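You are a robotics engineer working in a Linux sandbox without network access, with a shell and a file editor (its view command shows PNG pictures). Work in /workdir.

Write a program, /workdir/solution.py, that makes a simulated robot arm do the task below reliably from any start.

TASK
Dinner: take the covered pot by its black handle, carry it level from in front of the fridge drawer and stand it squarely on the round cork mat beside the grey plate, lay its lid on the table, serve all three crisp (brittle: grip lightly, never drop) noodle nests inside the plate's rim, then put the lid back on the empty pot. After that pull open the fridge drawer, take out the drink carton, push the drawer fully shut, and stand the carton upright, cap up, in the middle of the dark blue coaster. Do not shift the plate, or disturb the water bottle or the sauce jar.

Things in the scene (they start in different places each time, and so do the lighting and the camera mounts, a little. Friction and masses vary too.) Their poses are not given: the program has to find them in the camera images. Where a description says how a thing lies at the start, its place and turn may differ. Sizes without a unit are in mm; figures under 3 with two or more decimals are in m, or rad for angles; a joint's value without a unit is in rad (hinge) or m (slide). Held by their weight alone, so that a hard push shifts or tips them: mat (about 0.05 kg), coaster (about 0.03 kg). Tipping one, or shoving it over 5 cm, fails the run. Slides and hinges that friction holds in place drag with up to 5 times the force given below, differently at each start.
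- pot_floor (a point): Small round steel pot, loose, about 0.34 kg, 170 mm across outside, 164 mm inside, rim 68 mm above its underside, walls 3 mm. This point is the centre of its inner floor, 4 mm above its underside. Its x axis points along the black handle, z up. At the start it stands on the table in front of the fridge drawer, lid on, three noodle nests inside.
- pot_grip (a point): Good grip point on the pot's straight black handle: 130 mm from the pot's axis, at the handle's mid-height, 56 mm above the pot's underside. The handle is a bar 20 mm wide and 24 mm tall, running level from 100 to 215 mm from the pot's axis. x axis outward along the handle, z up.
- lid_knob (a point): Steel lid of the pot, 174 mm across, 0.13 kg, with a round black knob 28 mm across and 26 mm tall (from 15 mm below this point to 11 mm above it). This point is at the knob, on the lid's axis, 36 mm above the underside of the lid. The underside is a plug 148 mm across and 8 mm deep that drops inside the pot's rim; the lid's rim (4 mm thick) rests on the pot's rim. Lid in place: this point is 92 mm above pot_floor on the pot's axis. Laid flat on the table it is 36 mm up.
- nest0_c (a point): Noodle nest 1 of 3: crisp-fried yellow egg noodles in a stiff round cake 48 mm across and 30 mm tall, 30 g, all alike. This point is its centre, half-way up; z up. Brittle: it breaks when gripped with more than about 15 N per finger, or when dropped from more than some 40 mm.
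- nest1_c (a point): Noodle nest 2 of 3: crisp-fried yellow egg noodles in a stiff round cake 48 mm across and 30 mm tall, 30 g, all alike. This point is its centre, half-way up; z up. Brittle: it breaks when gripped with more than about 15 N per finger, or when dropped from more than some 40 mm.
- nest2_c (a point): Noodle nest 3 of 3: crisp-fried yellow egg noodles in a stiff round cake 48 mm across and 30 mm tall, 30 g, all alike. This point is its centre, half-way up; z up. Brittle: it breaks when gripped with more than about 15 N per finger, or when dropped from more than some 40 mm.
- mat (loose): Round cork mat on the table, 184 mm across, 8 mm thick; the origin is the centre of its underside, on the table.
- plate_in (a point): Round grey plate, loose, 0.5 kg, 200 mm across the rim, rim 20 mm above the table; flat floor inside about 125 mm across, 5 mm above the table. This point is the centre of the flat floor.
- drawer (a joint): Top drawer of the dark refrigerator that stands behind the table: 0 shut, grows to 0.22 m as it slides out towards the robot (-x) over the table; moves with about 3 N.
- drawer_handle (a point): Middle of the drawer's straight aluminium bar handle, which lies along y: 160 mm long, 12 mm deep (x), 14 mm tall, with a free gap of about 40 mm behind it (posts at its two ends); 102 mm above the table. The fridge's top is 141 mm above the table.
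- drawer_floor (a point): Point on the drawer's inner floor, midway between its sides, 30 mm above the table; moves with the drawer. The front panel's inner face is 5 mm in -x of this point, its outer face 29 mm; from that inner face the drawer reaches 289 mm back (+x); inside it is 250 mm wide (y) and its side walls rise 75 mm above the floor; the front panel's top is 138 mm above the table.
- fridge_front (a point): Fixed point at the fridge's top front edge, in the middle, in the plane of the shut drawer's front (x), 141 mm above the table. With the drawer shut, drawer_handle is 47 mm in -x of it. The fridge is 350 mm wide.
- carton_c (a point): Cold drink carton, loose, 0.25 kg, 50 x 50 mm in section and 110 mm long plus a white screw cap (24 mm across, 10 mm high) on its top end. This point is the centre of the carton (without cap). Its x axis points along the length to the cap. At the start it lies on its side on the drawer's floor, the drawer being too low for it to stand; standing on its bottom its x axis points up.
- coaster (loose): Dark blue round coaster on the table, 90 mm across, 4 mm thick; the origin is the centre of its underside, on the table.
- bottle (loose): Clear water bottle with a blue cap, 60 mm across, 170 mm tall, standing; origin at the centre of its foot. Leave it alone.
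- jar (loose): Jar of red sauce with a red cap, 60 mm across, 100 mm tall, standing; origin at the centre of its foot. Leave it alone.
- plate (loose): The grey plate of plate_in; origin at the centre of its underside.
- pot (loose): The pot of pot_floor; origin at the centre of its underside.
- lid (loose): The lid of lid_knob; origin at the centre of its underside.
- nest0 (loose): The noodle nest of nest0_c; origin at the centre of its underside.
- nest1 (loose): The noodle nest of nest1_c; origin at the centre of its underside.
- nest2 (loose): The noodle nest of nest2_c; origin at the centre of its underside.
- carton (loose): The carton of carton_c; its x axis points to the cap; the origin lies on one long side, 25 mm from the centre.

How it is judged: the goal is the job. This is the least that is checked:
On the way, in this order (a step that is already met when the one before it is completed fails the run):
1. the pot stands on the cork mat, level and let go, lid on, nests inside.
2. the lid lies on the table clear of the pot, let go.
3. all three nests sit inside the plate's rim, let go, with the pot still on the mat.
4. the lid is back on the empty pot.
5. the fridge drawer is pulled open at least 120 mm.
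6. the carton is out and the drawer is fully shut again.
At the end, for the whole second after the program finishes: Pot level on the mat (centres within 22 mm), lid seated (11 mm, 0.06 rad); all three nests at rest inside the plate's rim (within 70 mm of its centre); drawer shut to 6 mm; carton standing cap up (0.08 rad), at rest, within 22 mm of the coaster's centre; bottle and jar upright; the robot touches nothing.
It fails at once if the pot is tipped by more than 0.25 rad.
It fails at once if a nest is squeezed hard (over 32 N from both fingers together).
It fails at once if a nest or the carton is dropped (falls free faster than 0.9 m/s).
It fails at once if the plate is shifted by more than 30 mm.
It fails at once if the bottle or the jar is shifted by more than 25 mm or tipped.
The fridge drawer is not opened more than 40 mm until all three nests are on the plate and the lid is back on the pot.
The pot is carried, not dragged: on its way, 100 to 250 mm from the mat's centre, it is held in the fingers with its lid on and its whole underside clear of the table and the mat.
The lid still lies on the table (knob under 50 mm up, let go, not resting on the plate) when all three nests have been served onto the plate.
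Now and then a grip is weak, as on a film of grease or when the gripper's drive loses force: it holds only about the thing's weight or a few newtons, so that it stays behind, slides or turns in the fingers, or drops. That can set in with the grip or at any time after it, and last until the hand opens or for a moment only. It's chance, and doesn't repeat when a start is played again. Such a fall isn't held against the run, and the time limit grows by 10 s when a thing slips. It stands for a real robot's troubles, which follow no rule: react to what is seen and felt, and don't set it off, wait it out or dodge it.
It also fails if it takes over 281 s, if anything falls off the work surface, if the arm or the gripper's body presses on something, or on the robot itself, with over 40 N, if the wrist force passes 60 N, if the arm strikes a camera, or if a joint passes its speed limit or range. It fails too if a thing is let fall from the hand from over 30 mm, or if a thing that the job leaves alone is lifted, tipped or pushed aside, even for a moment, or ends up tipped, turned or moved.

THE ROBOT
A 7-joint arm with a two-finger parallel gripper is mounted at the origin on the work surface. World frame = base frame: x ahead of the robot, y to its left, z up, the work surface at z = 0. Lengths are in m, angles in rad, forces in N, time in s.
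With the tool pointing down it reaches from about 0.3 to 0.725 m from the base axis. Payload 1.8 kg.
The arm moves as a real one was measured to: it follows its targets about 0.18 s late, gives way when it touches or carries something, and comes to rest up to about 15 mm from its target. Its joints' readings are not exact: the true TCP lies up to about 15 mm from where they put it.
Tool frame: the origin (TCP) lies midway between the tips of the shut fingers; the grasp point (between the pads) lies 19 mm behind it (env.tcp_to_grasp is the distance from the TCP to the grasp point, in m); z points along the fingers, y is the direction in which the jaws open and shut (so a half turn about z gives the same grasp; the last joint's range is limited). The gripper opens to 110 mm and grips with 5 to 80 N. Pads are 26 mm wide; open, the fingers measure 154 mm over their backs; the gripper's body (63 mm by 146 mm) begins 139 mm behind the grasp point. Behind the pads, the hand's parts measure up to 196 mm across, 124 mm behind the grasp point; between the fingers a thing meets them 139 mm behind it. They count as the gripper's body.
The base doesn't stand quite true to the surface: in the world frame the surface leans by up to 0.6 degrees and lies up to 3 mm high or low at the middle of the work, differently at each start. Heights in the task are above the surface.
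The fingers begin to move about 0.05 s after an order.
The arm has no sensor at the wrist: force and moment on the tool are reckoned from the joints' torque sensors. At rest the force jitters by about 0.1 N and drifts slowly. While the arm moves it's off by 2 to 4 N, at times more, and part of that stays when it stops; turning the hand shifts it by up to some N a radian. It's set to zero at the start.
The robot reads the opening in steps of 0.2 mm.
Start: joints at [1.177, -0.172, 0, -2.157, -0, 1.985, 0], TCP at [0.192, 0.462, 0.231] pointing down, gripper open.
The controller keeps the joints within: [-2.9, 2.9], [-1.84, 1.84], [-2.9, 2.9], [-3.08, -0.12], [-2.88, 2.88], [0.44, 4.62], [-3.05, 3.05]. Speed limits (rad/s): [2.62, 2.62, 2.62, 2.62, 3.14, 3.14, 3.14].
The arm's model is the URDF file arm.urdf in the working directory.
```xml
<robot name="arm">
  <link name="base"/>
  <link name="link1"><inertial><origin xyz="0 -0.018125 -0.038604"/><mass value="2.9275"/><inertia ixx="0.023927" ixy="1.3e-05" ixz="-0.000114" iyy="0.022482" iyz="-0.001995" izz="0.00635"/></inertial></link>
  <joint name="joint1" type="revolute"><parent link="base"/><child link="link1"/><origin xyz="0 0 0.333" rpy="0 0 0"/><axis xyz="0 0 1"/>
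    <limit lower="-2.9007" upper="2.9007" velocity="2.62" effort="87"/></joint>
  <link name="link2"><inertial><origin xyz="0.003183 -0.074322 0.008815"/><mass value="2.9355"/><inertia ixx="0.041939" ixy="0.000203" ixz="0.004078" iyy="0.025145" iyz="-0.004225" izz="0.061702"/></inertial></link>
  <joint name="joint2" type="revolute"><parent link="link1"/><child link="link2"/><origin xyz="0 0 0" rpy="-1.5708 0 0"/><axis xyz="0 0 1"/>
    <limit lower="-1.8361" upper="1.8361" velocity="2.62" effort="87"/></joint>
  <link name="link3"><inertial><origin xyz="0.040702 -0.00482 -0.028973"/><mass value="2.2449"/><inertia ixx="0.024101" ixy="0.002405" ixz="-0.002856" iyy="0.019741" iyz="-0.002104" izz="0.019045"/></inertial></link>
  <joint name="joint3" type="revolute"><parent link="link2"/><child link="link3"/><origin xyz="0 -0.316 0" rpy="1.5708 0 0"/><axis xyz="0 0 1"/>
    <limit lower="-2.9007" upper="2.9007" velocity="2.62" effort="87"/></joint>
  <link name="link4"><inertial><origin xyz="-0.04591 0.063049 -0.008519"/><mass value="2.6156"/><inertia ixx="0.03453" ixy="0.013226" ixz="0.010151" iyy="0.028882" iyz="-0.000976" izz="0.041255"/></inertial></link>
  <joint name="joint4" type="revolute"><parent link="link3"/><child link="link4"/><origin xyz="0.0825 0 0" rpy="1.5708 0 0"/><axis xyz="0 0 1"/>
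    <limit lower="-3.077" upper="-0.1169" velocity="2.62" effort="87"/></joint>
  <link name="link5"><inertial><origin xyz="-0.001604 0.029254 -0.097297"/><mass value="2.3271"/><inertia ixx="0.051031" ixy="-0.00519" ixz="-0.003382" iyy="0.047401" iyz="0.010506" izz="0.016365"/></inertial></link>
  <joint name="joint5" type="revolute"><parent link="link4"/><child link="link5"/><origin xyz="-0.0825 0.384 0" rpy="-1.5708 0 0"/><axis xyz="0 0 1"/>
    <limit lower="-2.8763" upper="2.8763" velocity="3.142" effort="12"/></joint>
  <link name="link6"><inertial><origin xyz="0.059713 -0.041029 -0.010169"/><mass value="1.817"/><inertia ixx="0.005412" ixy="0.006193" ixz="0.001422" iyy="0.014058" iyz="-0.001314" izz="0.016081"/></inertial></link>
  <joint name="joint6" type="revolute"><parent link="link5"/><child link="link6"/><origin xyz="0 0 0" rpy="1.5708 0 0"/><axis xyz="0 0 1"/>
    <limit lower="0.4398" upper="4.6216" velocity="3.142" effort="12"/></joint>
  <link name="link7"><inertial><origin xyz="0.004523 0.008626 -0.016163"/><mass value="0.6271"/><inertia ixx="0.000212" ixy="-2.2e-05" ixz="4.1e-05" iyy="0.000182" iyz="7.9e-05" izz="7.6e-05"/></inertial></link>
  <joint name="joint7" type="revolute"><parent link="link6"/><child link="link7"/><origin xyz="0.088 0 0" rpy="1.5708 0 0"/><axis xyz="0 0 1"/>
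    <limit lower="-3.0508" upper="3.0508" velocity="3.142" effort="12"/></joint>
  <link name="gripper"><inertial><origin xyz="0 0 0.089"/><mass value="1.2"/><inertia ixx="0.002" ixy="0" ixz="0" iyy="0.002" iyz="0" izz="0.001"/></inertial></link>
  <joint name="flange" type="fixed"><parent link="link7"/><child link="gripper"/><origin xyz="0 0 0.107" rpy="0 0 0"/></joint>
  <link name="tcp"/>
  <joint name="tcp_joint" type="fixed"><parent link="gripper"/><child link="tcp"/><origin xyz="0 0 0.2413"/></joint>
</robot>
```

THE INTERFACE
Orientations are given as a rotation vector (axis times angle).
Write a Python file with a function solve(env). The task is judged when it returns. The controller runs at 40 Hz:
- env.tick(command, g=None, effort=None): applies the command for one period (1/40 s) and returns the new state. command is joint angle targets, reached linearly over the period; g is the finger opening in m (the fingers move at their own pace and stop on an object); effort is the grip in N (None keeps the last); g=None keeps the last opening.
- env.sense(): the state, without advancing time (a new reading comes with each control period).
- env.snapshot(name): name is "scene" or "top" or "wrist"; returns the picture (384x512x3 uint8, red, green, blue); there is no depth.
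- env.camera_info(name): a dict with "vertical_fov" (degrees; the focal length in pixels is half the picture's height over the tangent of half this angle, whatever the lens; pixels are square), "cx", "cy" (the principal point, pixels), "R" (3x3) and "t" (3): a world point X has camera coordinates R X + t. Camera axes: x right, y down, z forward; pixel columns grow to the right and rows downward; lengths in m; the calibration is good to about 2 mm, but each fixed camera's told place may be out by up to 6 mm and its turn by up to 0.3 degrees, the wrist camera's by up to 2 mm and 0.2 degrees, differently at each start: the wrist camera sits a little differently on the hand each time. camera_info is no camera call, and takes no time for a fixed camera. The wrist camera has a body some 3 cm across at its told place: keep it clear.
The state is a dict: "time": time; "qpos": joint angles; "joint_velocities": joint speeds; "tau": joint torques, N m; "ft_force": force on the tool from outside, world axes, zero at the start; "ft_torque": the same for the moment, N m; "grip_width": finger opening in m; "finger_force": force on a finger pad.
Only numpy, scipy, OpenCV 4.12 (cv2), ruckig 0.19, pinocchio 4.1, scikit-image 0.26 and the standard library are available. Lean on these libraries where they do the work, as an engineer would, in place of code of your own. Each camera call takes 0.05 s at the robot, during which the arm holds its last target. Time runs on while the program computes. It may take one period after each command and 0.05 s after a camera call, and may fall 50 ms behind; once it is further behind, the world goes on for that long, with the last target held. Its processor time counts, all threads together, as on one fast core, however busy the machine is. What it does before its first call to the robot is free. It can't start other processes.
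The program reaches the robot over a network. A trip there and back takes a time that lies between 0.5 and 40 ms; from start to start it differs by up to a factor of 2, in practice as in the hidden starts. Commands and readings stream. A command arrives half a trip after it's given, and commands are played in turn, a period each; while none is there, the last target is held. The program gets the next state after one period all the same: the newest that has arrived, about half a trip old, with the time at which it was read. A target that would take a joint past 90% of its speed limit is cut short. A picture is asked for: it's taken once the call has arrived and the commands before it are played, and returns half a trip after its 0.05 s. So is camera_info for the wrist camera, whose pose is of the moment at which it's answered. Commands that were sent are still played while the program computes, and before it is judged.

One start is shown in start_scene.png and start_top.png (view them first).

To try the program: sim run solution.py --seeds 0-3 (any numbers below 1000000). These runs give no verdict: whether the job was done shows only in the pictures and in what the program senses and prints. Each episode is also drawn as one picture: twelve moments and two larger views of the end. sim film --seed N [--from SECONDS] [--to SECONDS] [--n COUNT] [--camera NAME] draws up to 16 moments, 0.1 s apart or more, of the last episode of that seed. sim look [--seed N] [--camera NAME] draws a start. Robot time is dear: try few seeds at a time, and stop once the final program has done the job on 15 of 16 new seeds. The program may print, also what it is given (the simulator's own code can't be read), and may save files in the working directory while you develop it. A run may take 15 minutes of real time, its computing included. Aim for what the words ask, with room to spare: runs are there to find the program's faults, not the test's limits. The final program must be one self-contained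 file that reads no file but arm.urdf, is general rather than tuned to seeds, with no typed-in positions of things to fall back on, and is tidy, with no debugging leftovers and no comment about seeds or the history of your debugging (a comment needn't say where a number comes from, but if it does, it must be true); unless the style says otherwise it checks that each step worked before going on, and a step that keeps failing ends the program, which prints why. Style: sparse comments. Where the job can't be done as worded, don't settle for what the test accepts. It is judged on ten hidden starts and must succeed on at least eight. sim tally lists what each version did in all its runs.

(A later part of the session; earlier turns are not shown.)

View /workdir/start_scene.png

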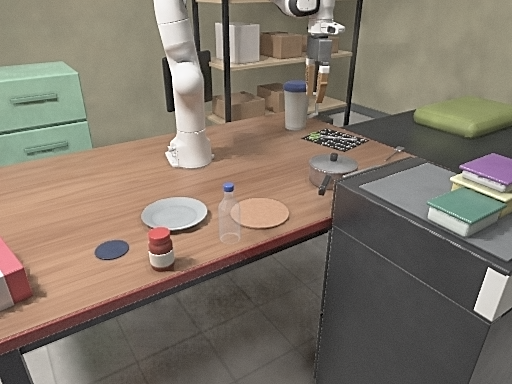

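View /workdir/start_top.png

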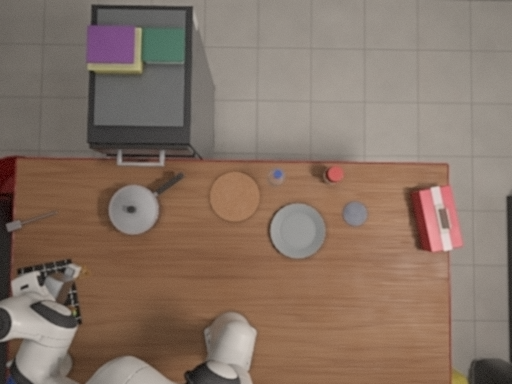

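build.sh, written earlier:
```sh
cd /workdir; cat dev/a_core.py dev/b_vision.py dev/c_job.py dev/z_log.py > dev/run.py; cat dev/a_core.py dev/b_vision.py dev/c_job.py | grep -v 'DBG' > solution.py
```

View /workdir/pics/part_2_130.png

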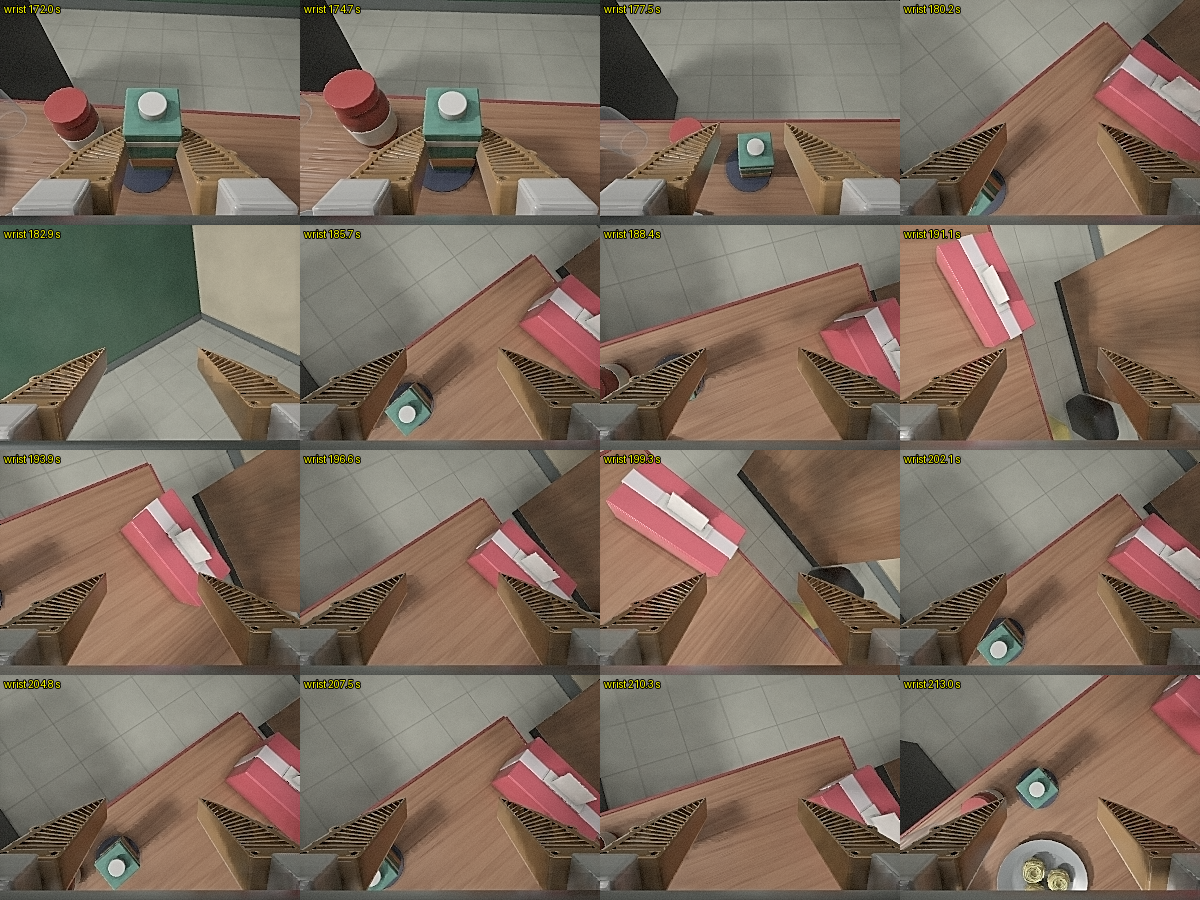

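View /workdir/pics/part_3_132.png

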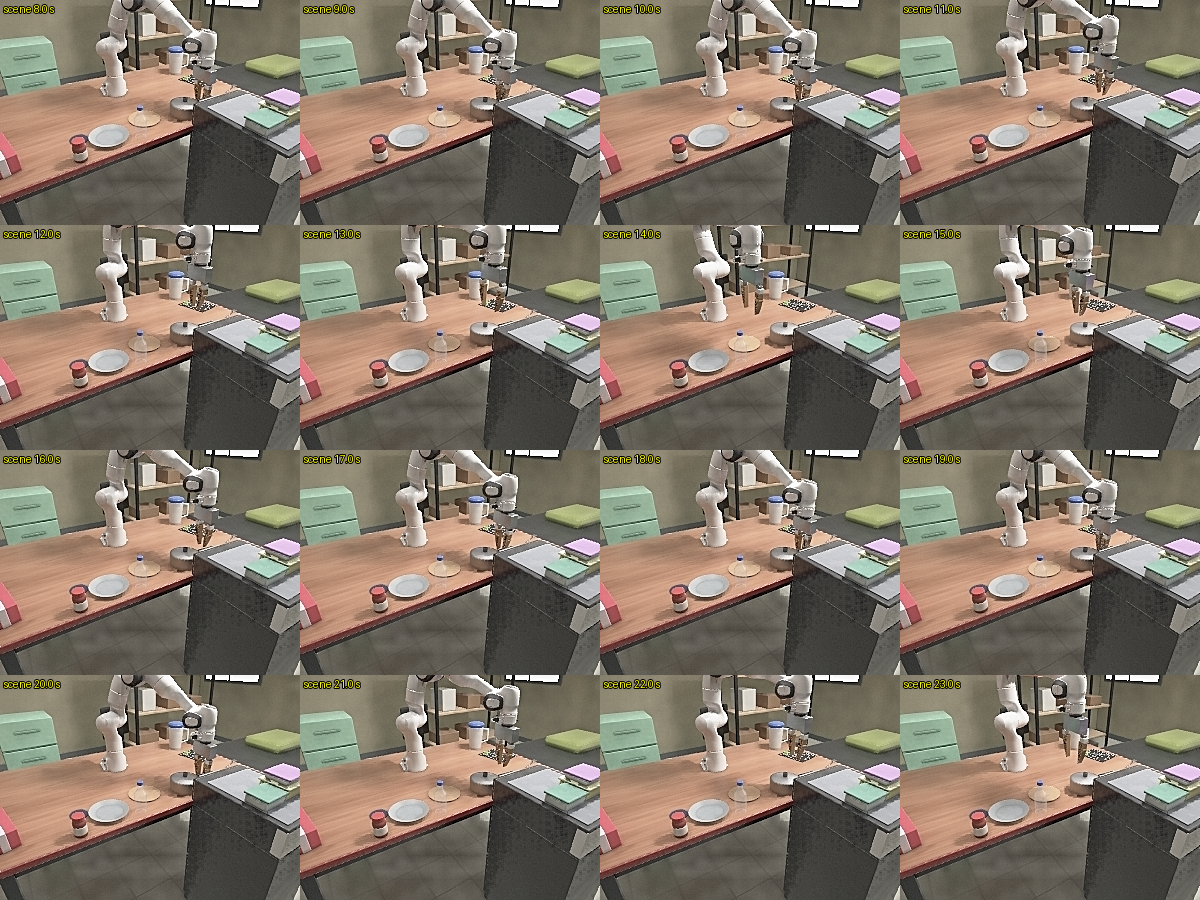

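```bash
cd /workdir && p=$(sim look --seed 130 --camera top | sed 's/picture: //'); mv $p tops/130.png
cat > dev/t21.py <<'E'
exec(open('dev/lib.py').read().replace("exec(open('dev/a_core.py').read()+open('dev/b_vision.py').read()+open('dev/c_job.py').read())","exec(open('solution.py').read())"))
L,S=pickle.load(open('log/probe.pkl','rb')); ci=S[0][2]
O=pickle.load(open('log/layouts.pkl','rb'))
im=cv2.imread('tops/130.png'); O[130]=survey(View(im[...,::-1].copy(),ci,ci['R'],-ci['R'].T@ci['t']))
class Env:
    tcp_to_grasp=.019
    def sense(s): return dict(qpos=np.array([1.177,-.172,0,-2.157,0,1.985,0]),grip_width=.1,time=0)
class K(Arm):
    def step(s,hand=None):
        if hand is not None: s.hand=hand
        q=np.clip(s.joints(s.hand,s.refs[-1]),s.LOW,s.HIGH); v=(q-s.refs[-1])/DT; v/=max(1,abs(v).max()/1.9); q=s.refs[-1]+v*DT
        s.refs.append(q); s.state['qpos']=q; p,R=s.frame(q)
        s.log.append(np.r_[np.linalg.norm(p-s.hand[:3]),np.linalg.norm(pin.log3(rotation(s.hand)@R.T)),q,abs(v).max(),s.tag])
def play(f,dc=0,turn=None):
    d=Dinner.__new__(Dinner); d.env=Env(); d.arm=a=K(d.env); a.log=[]; a.tag=0
    for k in ('plate','mat','coaster','bottle','jar','bar'): setattr(d,k,f[k].copy())
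    d.coaster=d.coaster+dc*unit(bearing(d.coaster))
    d.pot=d.mat; d.heading=np.pi; d.lid=None; d.carton=None; d.drawer_out=0
    def look(): a.wait(.5)
    d.look=look
    d.look_at(d.coaster,.2,bearing(d.coaster)); a.tag=1
    aim=d.coaster+COASTER_H*UP; turns=np.linspace(-.9,.9,19)
    hands=[d.leaning_grip(aim+CARTON_L/2*UP,bearing(aim)+t,CARTON_LEAN) for t in turns]
    down=d.roomiest(hands,.3*abs(turns),.076,d.obstacles(),.025) if turn is None else d.leaning_grip(aim+CARTON_L/2*UP,bearing(aim)+turn,CARTON_LEAN)
    out=bearing(aim)-.3
    d.travel(pose(.44*unit(out)+.1*UP,out,0)); a.move(pose(.44*unit(out)+.1*UP,out,-CARTON_LEAN)); a.tag=2
    a.move(pose(.52*unit(out)+(down[2]+.04)*UP,out,CARTON_LEAN),speed=.25,accel=.5); a.wait(.5); a.tag=3
    d.travel(raised(down,.04),speed=.22); a.wait(.5); a.move(down,speed=.1); a.wait(1); a.tag=4; a.move(raised(down,.12),accel=.7); a.tag=5
    d.look_at(down[:3]*[1,1,0]+.004*UP,.2,bearing(down)); a.tag=6
    d.look_at(down[:3]*[1,1,0]+.004*UP,.36,bearing(down)); a.tag=7
    d.look_at(down[:3]*[1,1,0]+.004*UP,.2,bearing(down))
    return np.array(a.log),down[3]-bearing(aim)
if __name__=='__main__':
    print(O[130]['coaster'],span(O[130]['coaster']),np.percentile([span(f['coaster']) for f in O.values()],[50,80,95,100]))
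    for turn in (None,.3,.6,.8,.9,-.5,-.9):
        T,t=play(O[130],0,turn); print(round(t,2),[T[T[:,-1]==k][:,:2].max(0).round(3).tolist() for k in range(8)])
    T,t=play(O[130],0,.8); print(T[T[:,-1]>=3][::12].round(2))
E
python3 dev/t21.py
```

```text
[ 0.504 -0.344  0.   ] 0.6102065224167962 [0.6622 0.6921 0.7094 0.7298]
0.9 [[0.0, 0.0], [0.0, 0.0], [0.0, 0.0], [0.006, 0.04], [0.0, 0.0], [0.015, 0.216], [0.288, 0.514], [0.285, 0.573]]
0.3 [[0.0, 0.0], [0.0, 0.0], [0.0, 0.0], [0.0, 0.0], [0.0, 0.0], [0.074, 0.41], [0.271, 0.614], [0.234, 0.647]]
0.6 [[0.0, 0.0], [0.0, 0.0], [0.0, 0.0], [0.007, 0.036], [0.0, 0.0], [0.024, 0.259], [0.264, 0.887], [0.267, 0.827]]
0.8 [[0.0, 0.0], [0.0, 0.0], [0.0, 0.0], [0.004, 0.025], [0.0, 0.0], [0.018, 0.227], [0.269, 0.785], [0.282, 0.943]]
0.9 [[0.0, 0.0], [0.0, 0.0], [0.0, 0.0], [0.006, 0.04], [0.0, 0.0], [0.015, 0.216], [0.288, 0.514], [0.285, 0.573]]
-0.5 [[0.0, 0.0], [0.0, 0.0], [0.0, 0.0], [0.0, 0.0], [0.0, 0.0], [0.033, 0.289], [0.265, 0.893], [0.253, 0.919]]
-0.9 [[0.0, 0.0], [0.0, 0.0], [0.0, 0.0], [0.017, 0.05], [0.0, 0.0], [0.014, 0.215], [0.276, 0.659], [0.285, 0.684]]
[[ 0.    0.   -0.92  0.02  0.02 -3.02  0.    3.82 -0.    0.01  3.  ]
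 [ 0.    0.   -0.91 -0.08  0.02 -3.03 -0.    3.74  0.    0.6   3.  ]
 [ 0.    0.   -0.91 -0.18 -0.02 -3.03 -0.06  3.64  0.02  0.73  3.  ]
 [ 0.    0.01 -0.87 -0.11 -0.23 -2.94 -0.56  3.64  0.2   1.9   3.  ]
 [ 0.    0.02 -0.89  0.03 -0.31 -2.73 -1.13  3.7   0.51  1.9   3.  ]
 [ 0.    0.   -0.96  0.19 -0.25 -2.46 -1.52  3.8   0.74  0.97  3.  ]
 [ 0.    0.   -0.96  0.34 -0.19 -2.2  -1.77  3.91  0.89  0.9   3.  ]
 [ 0.    0.   -0.94  0.47 -0.15 -1.96 -1.93  4.02  0.98  0.45  3.  ]
 [ 0.    0.   -0.97  0.52 -0.11 -1.95 -1.91  4.    0.93  0.34  3.  ]
 [ 0.    0.   -1.    0.55 -0.08 -1.96 -1.89  3.98  0.88  0.05  3.  ]
 [ 0.    0.   -1.01  0.55 -0.07 -1.96 -1.89  3.98  0.88  0.04  3.  ]
 [ 0.    0.   -1.02  0.55 -0.06 -1.96 -1.9   3.97  0.88  0.04  3.  ]
 [ 0.    0.   -1.05  0.59 -0.04 -1.97 -1.86  3.95  0.82  0.3   3.  ]
 [ 0.    0.   -1.06  0.63 -0.02 -1.97 -1.83  3.93  0.77  0.01  3.  ]
 [ 0.    0.   -1.07  0.63 -0.02 -1.97 -1.83  3.93  0.77  0.01  3.  ]
 [ 0.    0.   -1.07  0.63 -0.02 -1.97 -1.84  3.93  0.77  0.01  3.  ]
 [ 0.    0.   -1.07  0.63 -0.01 -1.97 -1.84  3.93  0.77  0.01  3.  ]
 [ 0.    0.   -1.07  0.62 -0.01 -1.97 -1.84  3.93  0.78  0.13  4.  ]
 [ 0.    0.   -1.04  0.54 -0.04 -1.96 -1.92  3.97  0.91  0.65  4.  ]
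 [ 0.    0.   -1.    0.44 -0.07 -1.91 -2.03  4.03  1.09  0.43  4.  ]
 [ 0.    0.   -1.    0.42 -0.06 -1.89 -2.06  4.04  1.14  0.04  4.  ]
 [ 0.    0.   -0.97  0.37 -0.07 -1.9  -2.11  3.99  1.24  0.99  5.  ]
 [ 0.    0.07 -0.76  0.28 -0.16 -1.85 -2.41  3.91  1.77  1.9   5.  ]
 [ 0.01  0.22 -0.53  0.34 -0.26 -1.65 -2.72  4.04  2.34  1.9   5.  ]
 [ 0.01  0.09 -0.38  0.62 -0.39 -1.17 -2.85  4.45  2.88  1.9   5.  ]
 [ 0.01  0.01 -0.37  0.76 -0.44 -0.97 -2.84  4.6   2.99  0.1   5.  ]
 [ 0.01  0.02 -0.36  0.76 -0.46 -0.97 -2.83  4.6   2.98  0.05  5.  ]
 [ 0.01  0.02 -0.36  0.76 -0.47 -0.97 -2.82  4.6   2.98  0.02  5.  ]
 [ 0.02  0.06 -0.37  0.77 -0.48 -0.91 -2.82  4.6   2.98  0.61  6.  ]
 [ 0.09  0.26 -0.38  0.83 -0.61 -0.68 -2.7   4.6   2.97  1.9   6.  ]
 [ 0.27  0.35 -0.64  1.12 -0.79 -0.53 -2.3   4.58  2.97  1.9   6.  ]
 [ 0.23  0.39 -0.53  1.11 -1.02 -0.54 -2.06  4.59  2.93  1.9   6.  ]
 [ 0.21  0.62 -0.59  1.05 -1.15 -0.53 -1.73  4.57  2.81  1.9   6.  ]
 [ 0.24  0.7  -0.6   1.01 -1.15 -0.57 -1.71  4.48  2.59  1.9   7.  ]
 [ 0.27  0.89 -0.59  0.92 -1.13 -0.59 -1.67  4.37  2.52  1.9   7.  ]
 [ 0.2   0.55 -0.43  1.07 -1.37 -0.5  -1.8   4.54  2.79  1.9   7.  ]
 [ 0.07  0.19 -0.09  1.   -1.27 -1.01 -2.2   4.6   2.7   1.9   7.  ]
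 [ 0.03  0.08 -0.18  0.86 -0.92 -1.   -2.5   4.6   2.82  0.86  7.  ]
 [ 0.01  0.04 -0.26  0.81 -0.71 -0.98 -2.65  4.6   2.89  0.57  7.  ]]
```

```bash
cd /workdir && cat > dev/t22.py <<'E'
import sys
src=open('dev/t21.py').read().split("if __name__")[0]; exec(src)
look0=Dinner.look_at
def lookA(self,*a,**k):
    arm=self.arm
    if arm.hand[4]>.5:
        square=pose(np.r_[arm.hand[:2],max(arm.hand[2],.19)],bearing(arm.hand),arm.hand[4])
        self.travel(square,speed=.25); arm.wait(WAIT); arm.move(square*[1,1,1,1,0],speed=.3)
    return look0(self,*a,**k)
def jointsB(gain,lim):
    def joints(self,hand,q):
        drift=np.zeros(7); drift[2]=-.03*q[2]; drift[6]=-.6*(q[6]-np.clip(q[6],-2.9,2.9)); drift[4]=-gain*(q[4]-np.clip(q[4],-lim,lim))
        goal=rotation(hand)
        for _ in range(3):
            p,R=self.frame(q); J=self.jacobian(q,self.tcp)
            e=np.r_[hand[:3]-p,pin.log3(goal@R.T)]-J@drift
            q=q+drift+J.T@np.linalg.solve(J@J.T+1e-5*np.eye(6),e); drift=np.zeros(7)
        return q
    return joints
keys=list(O)[::6]+[130]
if __name__=='__main__':
  print('natural turns',np.unique(np.round([play(f)[1] for f in O.values()],1),return_counts=True))
  for name,la,g,lim,WAIT in (('now',look0,0,0,0),('A',lookA,0,0,0),('A wait',lookA,0,0,.6),('B.05/.8',look0,.05,.8,0),('B.1/.6',look0,.1,.6,0),('B.2/1',look0,.2,1,0),('AB',lookA,.1,.8,0),('AB2',lookA,.2,1.,0)):
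    Dinner.look_at=la; K.joints=jointsB(g,lim); r=[]
    for s in keys:
        for turn in (0,.1,.3,.6,.9,-.3,-.9):
            T,_=play(O[s],0,turn); c=T[(T[:,-1]==3)|(T[:,-1]==4)]; e=T[T[:,-1]>=5]
            r.append([c[:,0].max(),c[:,1].max(),e[:,0].max(),e[:,1].max(),abs(T[-1,6])>1,abs(T[:,4]).max(),abs(T[:,6]).max()])
    r=np.array(r); print(name,'flipped',int(r[:,4].sum()),'/',len(r),r.max(0).round(3))
E
python3 dev/t22.py
```

```text
natural turns (array([-0.7, -0.6, -0.5, -0.4, -0.3, -0.2, -0.1,  0. ,  0.1,  0.2,  0.3,  0.4,  0.5,  0.6,  0.9]), array([ 1,  2,  3,  3,  1,  1,  2, 97, 11,  9,  6,  4,  4,  4,  2]))
now flipped 132 / 182 [0.029 0.086 0.934 2.976 1.    2.071 2.86 ]
A flipped 52 / 182 [0.029 0.086 0.807 2.004 1.    1.927 2.604]
A wait flipped 52 / 182 [0.029 0.086 0.798 1.93  1.    1.965 2.663]
B.05/.8 flipped 125 / 182 [0.029 0.086 1.123 2.099 1.    2.019 2.86 ]
B.1/.6 flipped 112 / 182 [0.03  0.086 0.798 2.073 1.    2.093 2.86 ]
B.2/1 flipped 130 / 182 [0.034 0.086 0.916 2.168 1.    2.88  2.86 ]
AB flipped 73 / 182 [0.029 0.086 0.893 2.13  1.    2.044 2.431]
AB2 flipped 90 / 182 [0.034 0.086 0.855 2.033 1.    2.1   2.228]
```

```bash
cd /workdir && cat > dev/t23.py <<'E'
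exec(open('dev/t22.py').read().split("if __name__=='__main__':\n  print")[0])
WAIT=.6
for la in (look0,lookA):
  Dinner.look_at=la
  for turn in (0,.1,.2,.3,.6,.9,-.3,-.9):
    print(turn,''.join('X' if abs(play(O[s],0,turn)[0][-1,6])>1 else '.' for s in keys))
T,_=play(O[130],0,.9); print(T[T[:,-1]==5][::8].round(2))
E
python3 dev/t23.py
```

```text
0 ..........................
0.1 .......XX........X.......X
0.2 X..XXXXXXX..XXX.XX.X..XXXX
0.3 XXXXXXXXXXXXXXXXXXXX.XXXXX
0.6 XXXXXXXXXXXXXXXXXXXXXXXXXX
0.9 XXXXXXXXXXX.XXXXXXXXXXXXXX
-0.3 XXXXXXXXXXXXXXXXXXXXXXXXXX
-0.9 XXXXXXXXXXXXXXXXXXXXXXXXXX
0 ..........................
0.1 ..........................
0.2 ......................X...
0.3 .XX.X.....XX...X..X..XX...
0.6 .XX.X.....XX...XX.X.XXX...
0.9 .XX.X.....XX...XX.X.XXX...
-0.3 .XX.X.....XX...X..X.XXX...
-0.9 .XX.X.....XX...XX.X.XXX...
[[ 0.    0.   -1.01  0.49 -0.06 -1.77 -2.12  4.13  1.14  0.04  5.  ]
 [ 0.    0.   -1.02  0.46 -0.05 -1.82 -2.1   4.09  1.14  0.55  5.  ]
 [ 0.    0.   -1.02  0.33 -0.03 -2.01 -2.    3.94  1.15  1.18  5.  ]
 [ 0.    0.   -1.01  0.17 -0.   -2.24 -1.83  3.75  1.16  1.05  5.  ]
 [ 0.    0.   -0.98  0.02  0.04 -2.43 -1.57  3.55  1.12  1.71  5.  ]
 [ 0.    0.05 -0.96 -0.07  0.11 -2.57 -1.19  3.44  0.91  1.9   5.  ]
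 [ 0.01  0.03 -1.08 -0.12  0.31 -2.65 -0.81  3.4   0.67  1.9   5.  ]
 [ 0.    0.   -1.14 -0.14  0.4  -2.68 -0.67  3.38  0.58  0.11  5.  ]
 [ 0.    0.   -1.12 -0.14  0.38 -2.68 -0.65  3.38  0.56  0.1   5.  ]
 [ 0.    0.   -1.1  -0.14  0.37 -2.68 -0.63  3.38  0.54  0.1   5.  ]
 [ 0.    0.   -1.03 -0.14  0.3  -2.68 -0.65  3.37  0.56  1.    5.  ]
 [ 0.    0.05 -0.68 -0.14 -0.06 -2.64 -0.77  3.28  0.64  1.9   5.  ]
 [ 0.02  0.14 -0.3  -0.16 -0.38 -2.58 -0.56  3.1   0.45  1.9   5.  ]
 [ 0.01  0.09 -0.09 -0.12 -0.51 -2.4  -0.2   2.75  0.15  1.9   5.  ]
 [ 0.    0.03 -0.08  0.02 -0.51 -2.12  0.01  2.37 -0.01  1.9   5.  ]
 [ 0.    0.   -0.15  0.18 -0.46 -1.88  0.09  2.09 -0.06  0.89  5.  ]
 [ 0.    0.   -0.21  0.23 -0.4  -1.79  0.1   2.   -0.06  0.25  5.  ]
 [ 0.    0.   -0.26  0.22 -0.35 -1.79  0.08  2.   -0.06  0.22  5.  ]
 [ 0.    0.   -0.29  0.17 -0.31 -1.85  0.06  2.01 -0.04  0.43  5.  ]
 [ 0.    0.   -0.31  0.09 -0.28 -1.93  0.03  2.01 -0.02  0.3   5.  ]
 [ 0.    0.   -0.34  0.07 -0.24 -1.95  0.02  2.01 -0.01  0.15  5.  ]
 [ 0.    0.   -0.37  0.07 -0.22 -1.95  0.02  2.01 -0.01  0.13  5.  ]
 [ 0.    0.   -0.4   0.07 -0.19 -1.95  0.01  2.01 -0.01  0.12  5.  ]
 [ 0.    0.   -0.42  0.07 -0.17 -1.95  0.01  2.01 -0.01  0.1   5.  ]]
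```

```bash
cd /workdir && cp solution.py dev/solution_v21.py && PYTHONPATH=dev python3 - <<'E'
from ed import Ed
e=Ed('a_core')
e.rep("""    def step(self, hand=None):
        if hand is not None:
            self.hand = hand
        q = np.clip(self.joints(self.hand, self.refs[-1]), self.LOW, self.HIGH)
""","""    def step(self, hand=None, q=None):
        if hand is not None:
            self.hand = hand
        q = np.clip(self.joints(self.hand, self.refs[-1]) if q is None else q, self.LOW, self.HIGH)
""")
e.rep("""    def probe(self,""","""    def straighten(self, height):
        \"\"\"Rise and bring a far-leaning hand upright in joint space; on a straight line the wrist may flip over.\"\"\"
        self.move(raised(self.hand, max(height - self.hand[2], 0)))
        hand = pose(self.hand, bearing(self.hand))
        start, goal = self.refs[-1], np.array([hand[3], 0, 0, -2.0, 0, 2.0, 0])
        for _ in range(5):
            goal = self.joints(hand, goal)
        for share in self.timing(np.abs(goal - start).max(), 1.2, 2.0):
            self.step(hand, start + share * (goal - start))

    def probe(self,""")
e.save()
e=Ed('c_job')
e.rep("""        if yaw is None:
            yaw = bearing(place)""","""        if self.arm.hand[4] > 0.45:
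            self.arm.straighten(0.22)
        if yaw is None:
            yaw = bearing(place)""")
e.save()
s=open('dev/z_log.py').read().replace("def step(s, hand=None):\n        st(s, hand)","def step(s, hand=None, q=None):\n        st(s, hand, q)"); open('dev/z_log.py','w').write(s)
s=open('dev/t21.py').read()
s=s.replace("def step(s,hand=None):","def step(s,hand=None,q=None):\n        js=q is not None").replace("np.clip(s.joints(s.hand,s.refs[-1]),","np.clip(s.joints(s.hand,s.refs[-1]) if q is None else q,")
s=s.replace("        s.log.append(","        if js: s.js.append(hand_points(.076)@R.T+p); return\n        s.log.append(").replace("a.log=[];","a.log=[]; a.js=K.js=[];")
open('dev/t21.py','w').write(s)
E
sh dev/build.sh; awk 'length>120' solution.py
cat > dev/t24.py <<'E'
exec(open('dev/t21.py').read().split("if __name__")[0])
keys=list(O)[::4]+[130]
for turn in (0,.1,.3,.6,.9,-.3,-.9):
    r=[]
    for s in keys:
        T,_=play(O[s],0,turn); e=T[T[:,-1]>=5]; J=np.array(K.js)
        r.append([abs(T[-1,6])>1,e[:,0].max(),e[:,1].max(),-J[...,2].min(),span(J[:,0],J[0,0]).max(),len(J)*DT])
    print(turn,np.max(r,0).round(3))
# slanted handle grips, then the look at the pot
def fresh(f):
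    d=Dinner.__new__(Dinner); d.env=Env(); d.arm=a=K(d.env); a.log=[]; a.js=[]; a.tag=0
    for k in ('pot','plate','mat','coaster','bottle','jar','bar'): setattr(d,k,f[k].copy())
    d.heading=f.get('h',0); d.lid=d.pot+LID_ON_POT*UP; d.carton=None; d.drawer_out=0; d.look=lambda:a.wait(.3); return d,a
for s in (264,272,210):
  for sign in (1,-1):
    f=dict(O[s]); f['h']=f['h']*sign; f['pot']=f['pot'].copy()
    if sign<0: f['pot'][1]=2*f['bar'][1]-f['pot'][1]
    d,a=fresh(f); yaw=near_yaw(d.heading+np.pi,d.pot+POT_GRIP*unit(d.heading)); d.look_at(d.pot,.19,yaw,.06)
    g=d.slanting_grip(.03); a.tag=1; d.travel(along(g,-.1),speed=.3); a.wait(.5); a.tag=2; a.move(g,speed=.1); a.move(g-[.05,0,0,0,0],speed=.05); a.move(along(a.hand,-.1),speed=.15); a.tag=3
    d.pot=d.pot-[.05,0,0]; d.look_at(d.pot,.19,yaw,.06); T=np.array(a.log)
    print(s,sign,g[4].round(1),[T[T[:,-1]==k][:,:2].max(0).round(3).tolist() for k in (1,2,3)],T[-1,2:9].round(1),np.array(a.js)[...,2].min() if a.js else '')
# carrying a shifted carton back to lay it down again
for turn in (0,.2,.5,.9,-.5):
    r=[]
    for s in keys:
        d,a=fresh(O[s]); d.pot=d.mat; d.lid=None; aim=d.coaster; out=bearing(aim)-.3
        down=d.leaning_grip(aim+.059*UP,bearing(aim)+turn,CARTON_LEAN); up=pose(.52*unit(out)+(down[2]+.04)*UP,out,CARTON_LEAN); ly=pose(.43*unit(out)+.1*UP,out,-CARTON_LEAN)
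        d.travel(ly); a.move(up,speed=.25,accel=.5); a.wait(.4); d.travel(raised(down,.04),speed=.22); a.wait(.4); a.tag=1
        d.travel(raised(up,.02),speed=.22); a.move(ly,speed=.25,accel=.5); a.wait(.3); T=np.array(a.log); e=T[T[:,-1]==1]
        r.append([abs(T[-1,6])>1,e[:,0].max(),e[:,1].max()])
    print('back',turn,np.sum(r,0)[0],np.max(r,0).round(3))
E
python3 dev/t24.py
```

```text
0 [ 0.     0.     0.    -0.193  0.048  2.125]
0.1 [ 0.     0.061  0.083 -0.18   0.249  3.   ]
0.3 [ 0.     0.001  0.    -0.119  0.282  2.7  ]
0.6 [ 0.     0.     0.    -0.211  0.321  2.775]
0.9 [ 0.     0.     0.    -0.211  0.355  3.075]
-0.3 [ 0.     0.     0.    -0.211  0.247  2.825]
-0.9 [ 0.     0.     0.    -0.211  0.296  3.1  ]
264 1 0.7 [[0.025, 0.311], [0.0, 0.0], [0.0, 0.0]] [ 0.5  0.  -0.  -2.   0.   2.1  2.6] 0.21162517006517867
264 -1 0.7 [[0.002, 0.179], [0.0, 0.0], [0.0, 0.0]] [ 0.6  0.1  0.  -2.  -0.   2.  -1.5] 0.18447298769598144
272 1 0.7 [[0.05, 0.264], [0.0, 0.0], [0.0, 0.0]] [ 0.7  0.1 -0.  -1.9  0.   2.   2.8] 0.2116251700658824
272 -1 0.7 [[0.005, 0.241], [0.0, 0.0], [0.0, 0.0]] [ 0.6  0.   0.  -2.  -0.   2.1 -1.6] 0.1844829239151535
210 1 0.4 [[0.0, 0.0], [0.0, 0.0], [0.007, 0.297]] [ 0.7  0.1  0.  -1.9 -0.   2.  -1.3] 
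210 -1 0.4 [[0.001, 0.086], [0.0, 0.0], [0.011, 0.375]] [ 0.5  0.   0.1 -2.  -0.   2.1  2.6] 
back 0 0.0 [0. 0. 0.]
back 0.2 0.0 [0.    0.027 0.179]
back 0.5 0.0 [0.    0.    0.001]
back 0.9 0.0 [0.    0.001 0.005]
back -0.5 0.0 [0.    0.003 0.037]
```

```bash
cd /workdir && PYTHONPATH=dev python3 - <<'E'
from ed import Ed
e=Ed('a_core')
e.rep("""        hand = pose(self.hand, bearing(self.hand))
""","""        hand = pose(min(span(self.hand), 0.58) * unit(bearing(self.hand)) + self.hand[2] * UP, bearing(self.hand))
""")
e.rep("self.arm","self.arm") if False else None
e.save()
e=Ed('c_job'); e.rep("straighten(0.22)","straighten(0.24)"); e.save()
E
sh dev/build.sh; awk 'length>120' solution.py; sed -i 's/keys=list(O)\[::4\]+\[130\]/keys=list(O)[::2]+[130]/' dev/t24.py; python3 dev/t24.py | head -13
```

```text
0 [ 0.     0.     0.    -0.209  0.167  1.9  ]
0.1 [ 0.     0.179  0.264 -0.155  0.263  3.   ]
0.3 [ 0.     0.005  0.003 -0.099  0.251  2.75 ]
0.6 [ 0.     0.     0.    -0.231  0.286  2.7  ]
0.9 [ 0.     0.     0.    -0.231  0.321  2.95 ]
-0.3 [ 0.     0.004  0.002 -0.231  0.22   2.875]
-0.9 [ 0.     0.016  0.05  -0.231  0.278  3.225]
264 1 0.7 [[0.025, 0.311], [0.0, 0.0], [0.0, 0.0]] [ 0.5  0.  -0.  -2.   0.   2.1  2.6] 0.23162517006557345
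264 -1 0.7 [[0.002, 0.179], [0.0, 0.0], [0.0, 0.0]] [ 0.6  0.1  0.  -2.  -0.   2.  -1.5] 0.2044582386960981
272 1 0.7 [[0.05, 0.264], [0.0, 0.0], [0.0, 0.0]] [ 0.7  0.1 -0.  -1.9  0.   2.   2.8] 0.23162517006587513
272 -1 0.7 [[0.005, 0.241], [0.0, 0.0], [0.0, 0.0]] [ 0.6  0.   0.  -2.  -0.   2.1 -1.6] 0.20444068404162874
210 1 0.4 [[0.0, 0.0], [0.0, 0.0], [0.007, 0.297]] [ 0.7  0.1  0.  -1.9 -0.   2.  -1.3] 
210 -1 0.4 [[0.001, 0.086], [0.0, 0.0], [0.011, 0.375]] [ 0.5  0.   0.1 -2.  -0.   2.1  2.6]
```

```bash
cd /workdir && cat > dev/t25.py <<'E'
exec(open('dev/t21.py').read().split("if __name__")[0])
keys=list(O)[::2]+[130]; shown=0
for turn in (.1,.3):
  for s in keys:
    T,_=play(O[s],0,turn); e=T[T[:,-1]>=5]; J=np.array(K.js)
    if J[...,2].min()<.2 or e[:,0].max()>.02:
        print(s,turn,span(O[s]['coaster']),J[...,2].min(),e[:,0].max())
        if shown<2: print(T[(T[:,-1]>=3)&(T[:,-1]<6)][::10].round(2)); shown+=1
E
python3 dev/t25.py
```

```text
0 0.1 0.6447945409198189 0.20103275361848857 0.055149033054218886
[[ 0.    0.   -1.01  0.02  0.02 -3.02  0.    3.82 -0.    0.01  3.  ]
 [ 0.    0.   -1.01 -0.05  0.02 -3.03 -0.    3.76  0.    0.63  3.  ]
 [ 0.    0.   -1.01 -0.23  0.01 -3.04 -0.01  3.59  0.01  0.6   3.  ]
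 [ 0.    0.   -0.99 -0.26 -0.   -3.02 -0.03  3.54  0.01  0.22  3.  ]
 [ 0.    0.   -0.93 -0.18 -0.04 -2.93 -0.12  3.54  0.06  0.45  3.  ]
 [ 0.    0.   -0.87 -0.09 -0.07 -2.83 -0.25  3.53  0.13  0.56  3.  ]
 [ 0.    0.   -0.84 -0.01 -0.07 -2.72 -0.4   3.51  0.23  0.64  3.  ]
 [ 0.    0.   -0.84  0.07 -0.04 -2.6  -0.56  3.49  0.35  0.54  3.  ]
 [ 0.    0.   -0.84  0.11 -0.02 -2.57 -0.57  3.49  0.36  0.5   3.  ]
 [ 0.    0.   -0.77  0.2  -0.06 -2.58 -0.42  3.58  0.22  0.46  3.  ]
 [ 0.    0.   -0.75  0.26 -0.07 -2.57 -0.36  3.64  0.18  0.05  3.  ]
 [ 0.    0.   -0.76  0.26 -0.06 -2.57 -0.36  3.64  0.17  0.03  3.  ]
 [ 0.    0.   -0.76  0.26 -0.05 -2.57 -0.36  3.64  0.17  0.03  3.  ]
 [ 0.    0.   -0.76  0.28 -0.05 -2.57 -0.35  3.65  0.16  0.18  3.  ]
 [ 0.    0.   -0.75  0.35 -0.06 -2.56 -0.31  3.7   0.13  0.31  3.  ]
 [ 0.    0.   -0.75  0.39 -0.05 -2.55 -0.29  3.73  0.11  0.03  3.  ]
 [ 0.    0.   -0.75  0.39 -0.05 -2.55 -0.28  3.73  0.11  0.02  3.  ]
 [ 0.    0.   -0.76  0.39 -0.04 -2.55 -0.28  3.73  0.1   0.02  3.  ]
 [ 0.    0.   -0.76  0.39 -0.04 -2.55 -0.28  3.73  0.1   0.02  3.  ]
 [ 0.    0.   -0.77  0.39 -0.03 -2.55 -0.28  3.73  0.1   0.02  3.  ]
 [ 0.    0.   -0.77  0.37 -0.03 -2.56 -0.28  3.72  0.1   0.24  4.  ]
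 [ 0.    0.   -0.81  0.24 -0.   -2.58 -0.34  3.62  0.15  0.65  4.  ]
 [ 0.    0.   -0.93  0.1   0.07 -2.57 -0.57  3.48  0.35  1.34  4.  ]
 [ 0.    0.   -1.02  0.05  0.12 -2.52 -0.84  3.43  0.6   0.41  4.  ]
 [ 0.    0.   -1.02  0.05  0.11 -2.51 -0.91  3.42  0.66  0.89  5.  ]
 [ 0.02  0.02 -1.09  0.05  0.15 -2.4  -1.36  3.4   1.1   1.9   5.  ]
 [ 0.05  0.06 -1.23  0.05  0.34 -2.27 -1.81  3.42  1.58  1.9   5.  ]
 [ 0.    0.   -0.69  0.07 -0.   -1.86 -0.    1.92 -0.    0.04  5.  ]
 [ 0.    0.   -0.69  0.12 -0.   -1.83 -0.    1.95 -0.    0.33  5.  ]
 [ 0.    0.   -0.69  0.18  0.   -1.79 -0.    1.98  0.    0.1   5.  ]
 [ 0.    0.   -0.69  0.19  0.   -1.79 -0.    1.98  0.    0.    5.  ]
 [ 0.    0.   -0.69  0.19  0.   -1.79 -0.    1.98  0.    0.    5.  ]
 [ 0.    0.   -0.69  0.19  0.   -1.79 -0.    1.98  0.    0.    5.  ]]
2 0.1 0.6413111569277429 0.20369319621765616 0.04951506721779017
[[ 0.    0.   -0.92  0.02  0.02 -3.02  0.    3.82 -0.    0.01  3.  ]
 [ 0.    0.   -0.92 -0.05  0.02 -3.03 -0.    3.76  0.    0.63  3.  ]
 [ 0.    0.   -0.92 -0.23  0.01 -3.04 -0.01  3.59  0.01  0.6   3.  ]
 [ 0.    0.   -0.9  -0.26 -0.   -3.02 -0.03  3.54  0.01  0.21  3.  ]
 [ 0.    0.   -0.84 -0.18 -0.04 -2.94 -0.12  3.54  0.05  0.45  3.  ]
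 [ 0.    0.   -0.78 -0.1  -0.07 -2.83 -0.25  3.53  0.13  0.55  3.  ]
 [ 0.    0.   -0.75 -0.02 -0.08 -2.73 -0.4   3.51  0.23  0.63  3.  ]
 [ 0.    0.   -0.75  0.06 -0.04 -2.61 -0.56  3.49  0.35  0.53  3.  ]
 [ 0.    0.   -0.74  0.1  -0.03 -2.58 -0.57  3.5   0.35  0.51  3.  ]
 [ 0.    0.   -0.68  0.2  -0.06 -2.59 -0.41  3.59  0.22  0.46  3.  ]
 [ 0.    0.   -0.66  0.26 -0.07 -2.58 -0.36  3.64  0.17  0.05  3.  ]
 [ 0.    0.   -0.67  0.26 -0.06 -2.58 -0.36  3.64  0.17  0.03  3.  ]
 [ 0.    0.   -0.67  0.26 -0.05 -2.58 -0.35  3.64  0.16  0.03  3.  ]
 [ 0.    0.   -0.67  0.27 -0.05 -2.58 -0.34  3.65  0.15  0.18  3.  ]
 [ 0.    0.   -0.66  0.34 -0.06 -2.57 -0.3   3.71  0.12  0.32  3.  ]
 [ 0.    0.   -0.66  0.38 -0.05 -2.56 -0.28  3.74  0.11  0.02  3.  ]
 [ 0.    0.   -0.66  0.38 -0.05 -2.56 -0.28  3.74  0.1   0.02  3.  ]
 [ 0.    0.   -0.67  0.38 -0.04 -2.56 -0.28  3.74  0.1   0.02  3.  ]
 [ 0.    0.   -0.67  0.38 -0.04 -2.56 -0.28  3.74  0.09  0.02  3.  ]
 [ 0.    0.   -0.68  0.38 -0.03 -2.56 -0.27  3.74  0.09  0.02  3.  ]
 [ 0.    0.   -0.68  0.36 -0.03 -2.57 -0.28  3.72  0.09  0.24  4.  ]
 [ 0.    0.   -0.72  0.24 -0.   -2.59 -0.34  3.62  0.15  0.66  4.  ]
 [ 0.    0.   -0.83  0.09  0.07 -2.58 -0.57  3.48  0.35  1.35  4.  ]
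 [ 0.    0.   -0.92  0.04  0.1  -2.53 -0.84  3.43  0.59  0.4   4.  ]
 [ 0.    0.   -0.92  0.04  0.1  -2.52 -0.9   3.42  0.65  0.87  5.  ]
 [ 0.02  0.02 -0.98  0.04  0.13 -2.41 -1.35  3.4   1.09  1.9   5.  ]
 [ 0.05  0.06 -1.1   0.04  0.28 -2.28 -1.8   3.42  1.57  1.9   5.  ]
 [ 0.    0.   -0.6   0.07 -0.   -1.86 -0.    1.92 -0.    0.04  5.  ]
 [ 0.    0.   -0.6   0.12 -0.   -1.83 -0.    1.95  0.    0.31  5.  ]
 [ 0.    0.   -0.6   0.17  0.   -1.81 -0.    1.98  0.    0.07  5.  ]
 [ 0.    0.   -0.6   0.18  0.   -1.8  -0.    1.98  0.    0.    5.  ]
 [ 0.    0.   -0.6   0.18  0.   -1.8  -0.    1.98  0.    0.    5.  ]
 [ 0.    0.   -0.6   0.18  0.   -1.8  -0.    1.98  0.    0.    5.  ]]
4 0.1 0.663035443999791 0.1553379125097319 0.05667794531409745
6 0.1 0.6934320442552392 0.16347857438364052 0.02082679889701384
10 0.1 0.6484442921331023 0.23203284571691413 0.057998256132241854
12 0.1 0.6823606084761927 0.15652776074972 0.03151027460410213
14 0.1 0.6817037479726806 0.15634230824150924 0.03213298295483063
18 0.1 0.626826929861824 0.2078165120696569 0.0414883651593601
20 0.1 0.63971243539578 0.20441444867526265 0.0481197671584172
22 0.1 0.6371561817953272 0.20564095608930225 0.04559423566850908
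24 0.1 0.6683711543745735 0.15701949648042662 0.044953851620244824
26 0.1 0.6920115605970756 0.16197324432061014 0.022857487335187533
30 0.1 0.6392495600311353 0.20467452297602834 0.04758165113316182
32 0.1 0.6634214346853741 0.15589460660520044 0.05489659356975831
34 0.1 0.6352322409953701 0.20629366172212316 0.04427522714093753
36 0.1 0.6212889826803627 0.20827959140661056 0.04084637547694785
38 0.1 0.639849982417754 0.20433323128763448 0.0482880925495373
40 0.1 0.6853203630419864 0.15761009723098984 0.028640848351980844
42 0.1 0.6371938480556761 0.205626232653318 0.04562424610760562
44 0.1 0.6901594018775662 0.16100262522452755 0.023837447527608465
46 0.1 0.6271204031125124 0.20778392751004698 0.04154026728088489
48 0.1 0.6195869591913632 0.20837637053475447 0.040753714865012614
201 0.1 0.626826929861824 0.20777775171367158 0.04154282707306326
203 0.1 0.6916183918896316 0.16210253605385821 0.02241745802782942
205 0.1 0.6390492938733286 0.20478155496287612 0.047360307477147034
207 0.1 0.6842338781440159 0.15733479307198198 0.030437538798803065
209 0.1 0.680294054067798 0.15602507797283263 0.03344877612662067
211 0.1 0.7078191859507625 0.17361858364765267 0.00957529828151549
213 0.1 0.6473577063726051 0.20590138987011702 0.07213821971551541
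215 0.1 0.5922161767462959 0.2093583824014122 0.043190295658240514
217 0.1 0.7131227103381297 0.17747182531054667 0.005730305443474569
219 0.1 0.6924507202682368 0.1627356720741203 0.021680143639628554
221 0.1 0.6382099967878911 0.20524772126574492 0.04635618023381349
223 0.1 0.6415107169798491 0.2032104189437665 0.050618065866850366
225 0.1 0.6371938480556761 0.20565938029471503 0.045517491828156904
227 0.1 0.6816568051446418 0.15632991980299393 0.03217721769212394
229 0.1 0.6620694827584186 0.22260990110077725 0.17855736999423769
231 0.1 0.6817976239324981 0.15636743566904301 0.03204441943175985
235 0.1 0.6428187925068775 0.20240127737685829 0.05225235423422516
237 0.1 0.5978360979398952 0.20871942097564505 0.04265923432290202
239 0.1 0.6837660418593483 0.15699633753228798 0.030158035817051843
241 0.1 0.7074687272240379 0.1737086170704782 0.009555509845839989
243 0.1 0.6961609009417292 0.16554285424951096 0.018475756169291275
245 0.1 0.6676046734408022 0.15711686203371059 0.04596271542548877
247 0.1 0.6656966276014924 0.15736725152045636 0.04887782010081256
249 0.1 0.6735458410531535 0.15591992280503159 0.03960070822214699
251 0.1 0.7219196631204888 0.18279461358640609 0.0009682908711597494
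253 0.1 0.6192253224796286 0.20839501477800274 0.040738893611000325
255 0.1 0.6845728595262889 0.15730451974996076 0.029373033111577917
259 0.1 0.678916784296868 0.1557958775234348 0.034704224785804705
261 0.1 0.6310499187861449 0.20723625303663087 0.04247976098620943
263 0.1 0.6784924465312787 0.15628057635514364 0.03570897788240165
267 0.1 0.6394497634685621 0.20456434427559128 0.04780951801300212
271 0.1 0.7298218960815029 0.1865115837948504 4.868889108893857e-10
273 0.1 0.6187729793712715 0.2084165605773866 0.040724112299823
275 0.1 0.6562926176637979 0.18656181223003107 0.058063405760004204
277 0.1 0.7079208995360994 0.17401691327570734 0.009229211759022448
281 0.1 0.6415107169798491 0.2032104189437665 0.050618065866850366
283 0.1 0.678126831794761 0.15627558252168622 0.036042583344443144
285 0.1 0.6942621983083913 0.16410555132137292 0.02010708552348584
287 0.1 0.7129095314273755 0.17733361428514385 0.0058612648228277605
289 0.1 0.6472711950952243 0.20001373355507948 0.05931400028308375
291 0.1 0.6832042154436696 0.15702758373741274 0.03141216798136361
293 0.1 0.6737596010447644 0.15588759788427362 0.03940893925565401
295 0.1 0.6452782345624251 0.20033594870157806 0.05749588843500597
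297 0.1 0.6590781440770132 0.23352262457044853 0.17565894890823353
130 0.1 0.6102065224167962 0.20839175667118057 0.041469742728348476
251 0.3 0.7219196631204888 0.09915903015996765 4.248622052282822e-11
271 0.3 0.7298218960815029 0.1035620329372382 4.2963448693776955e-11
```

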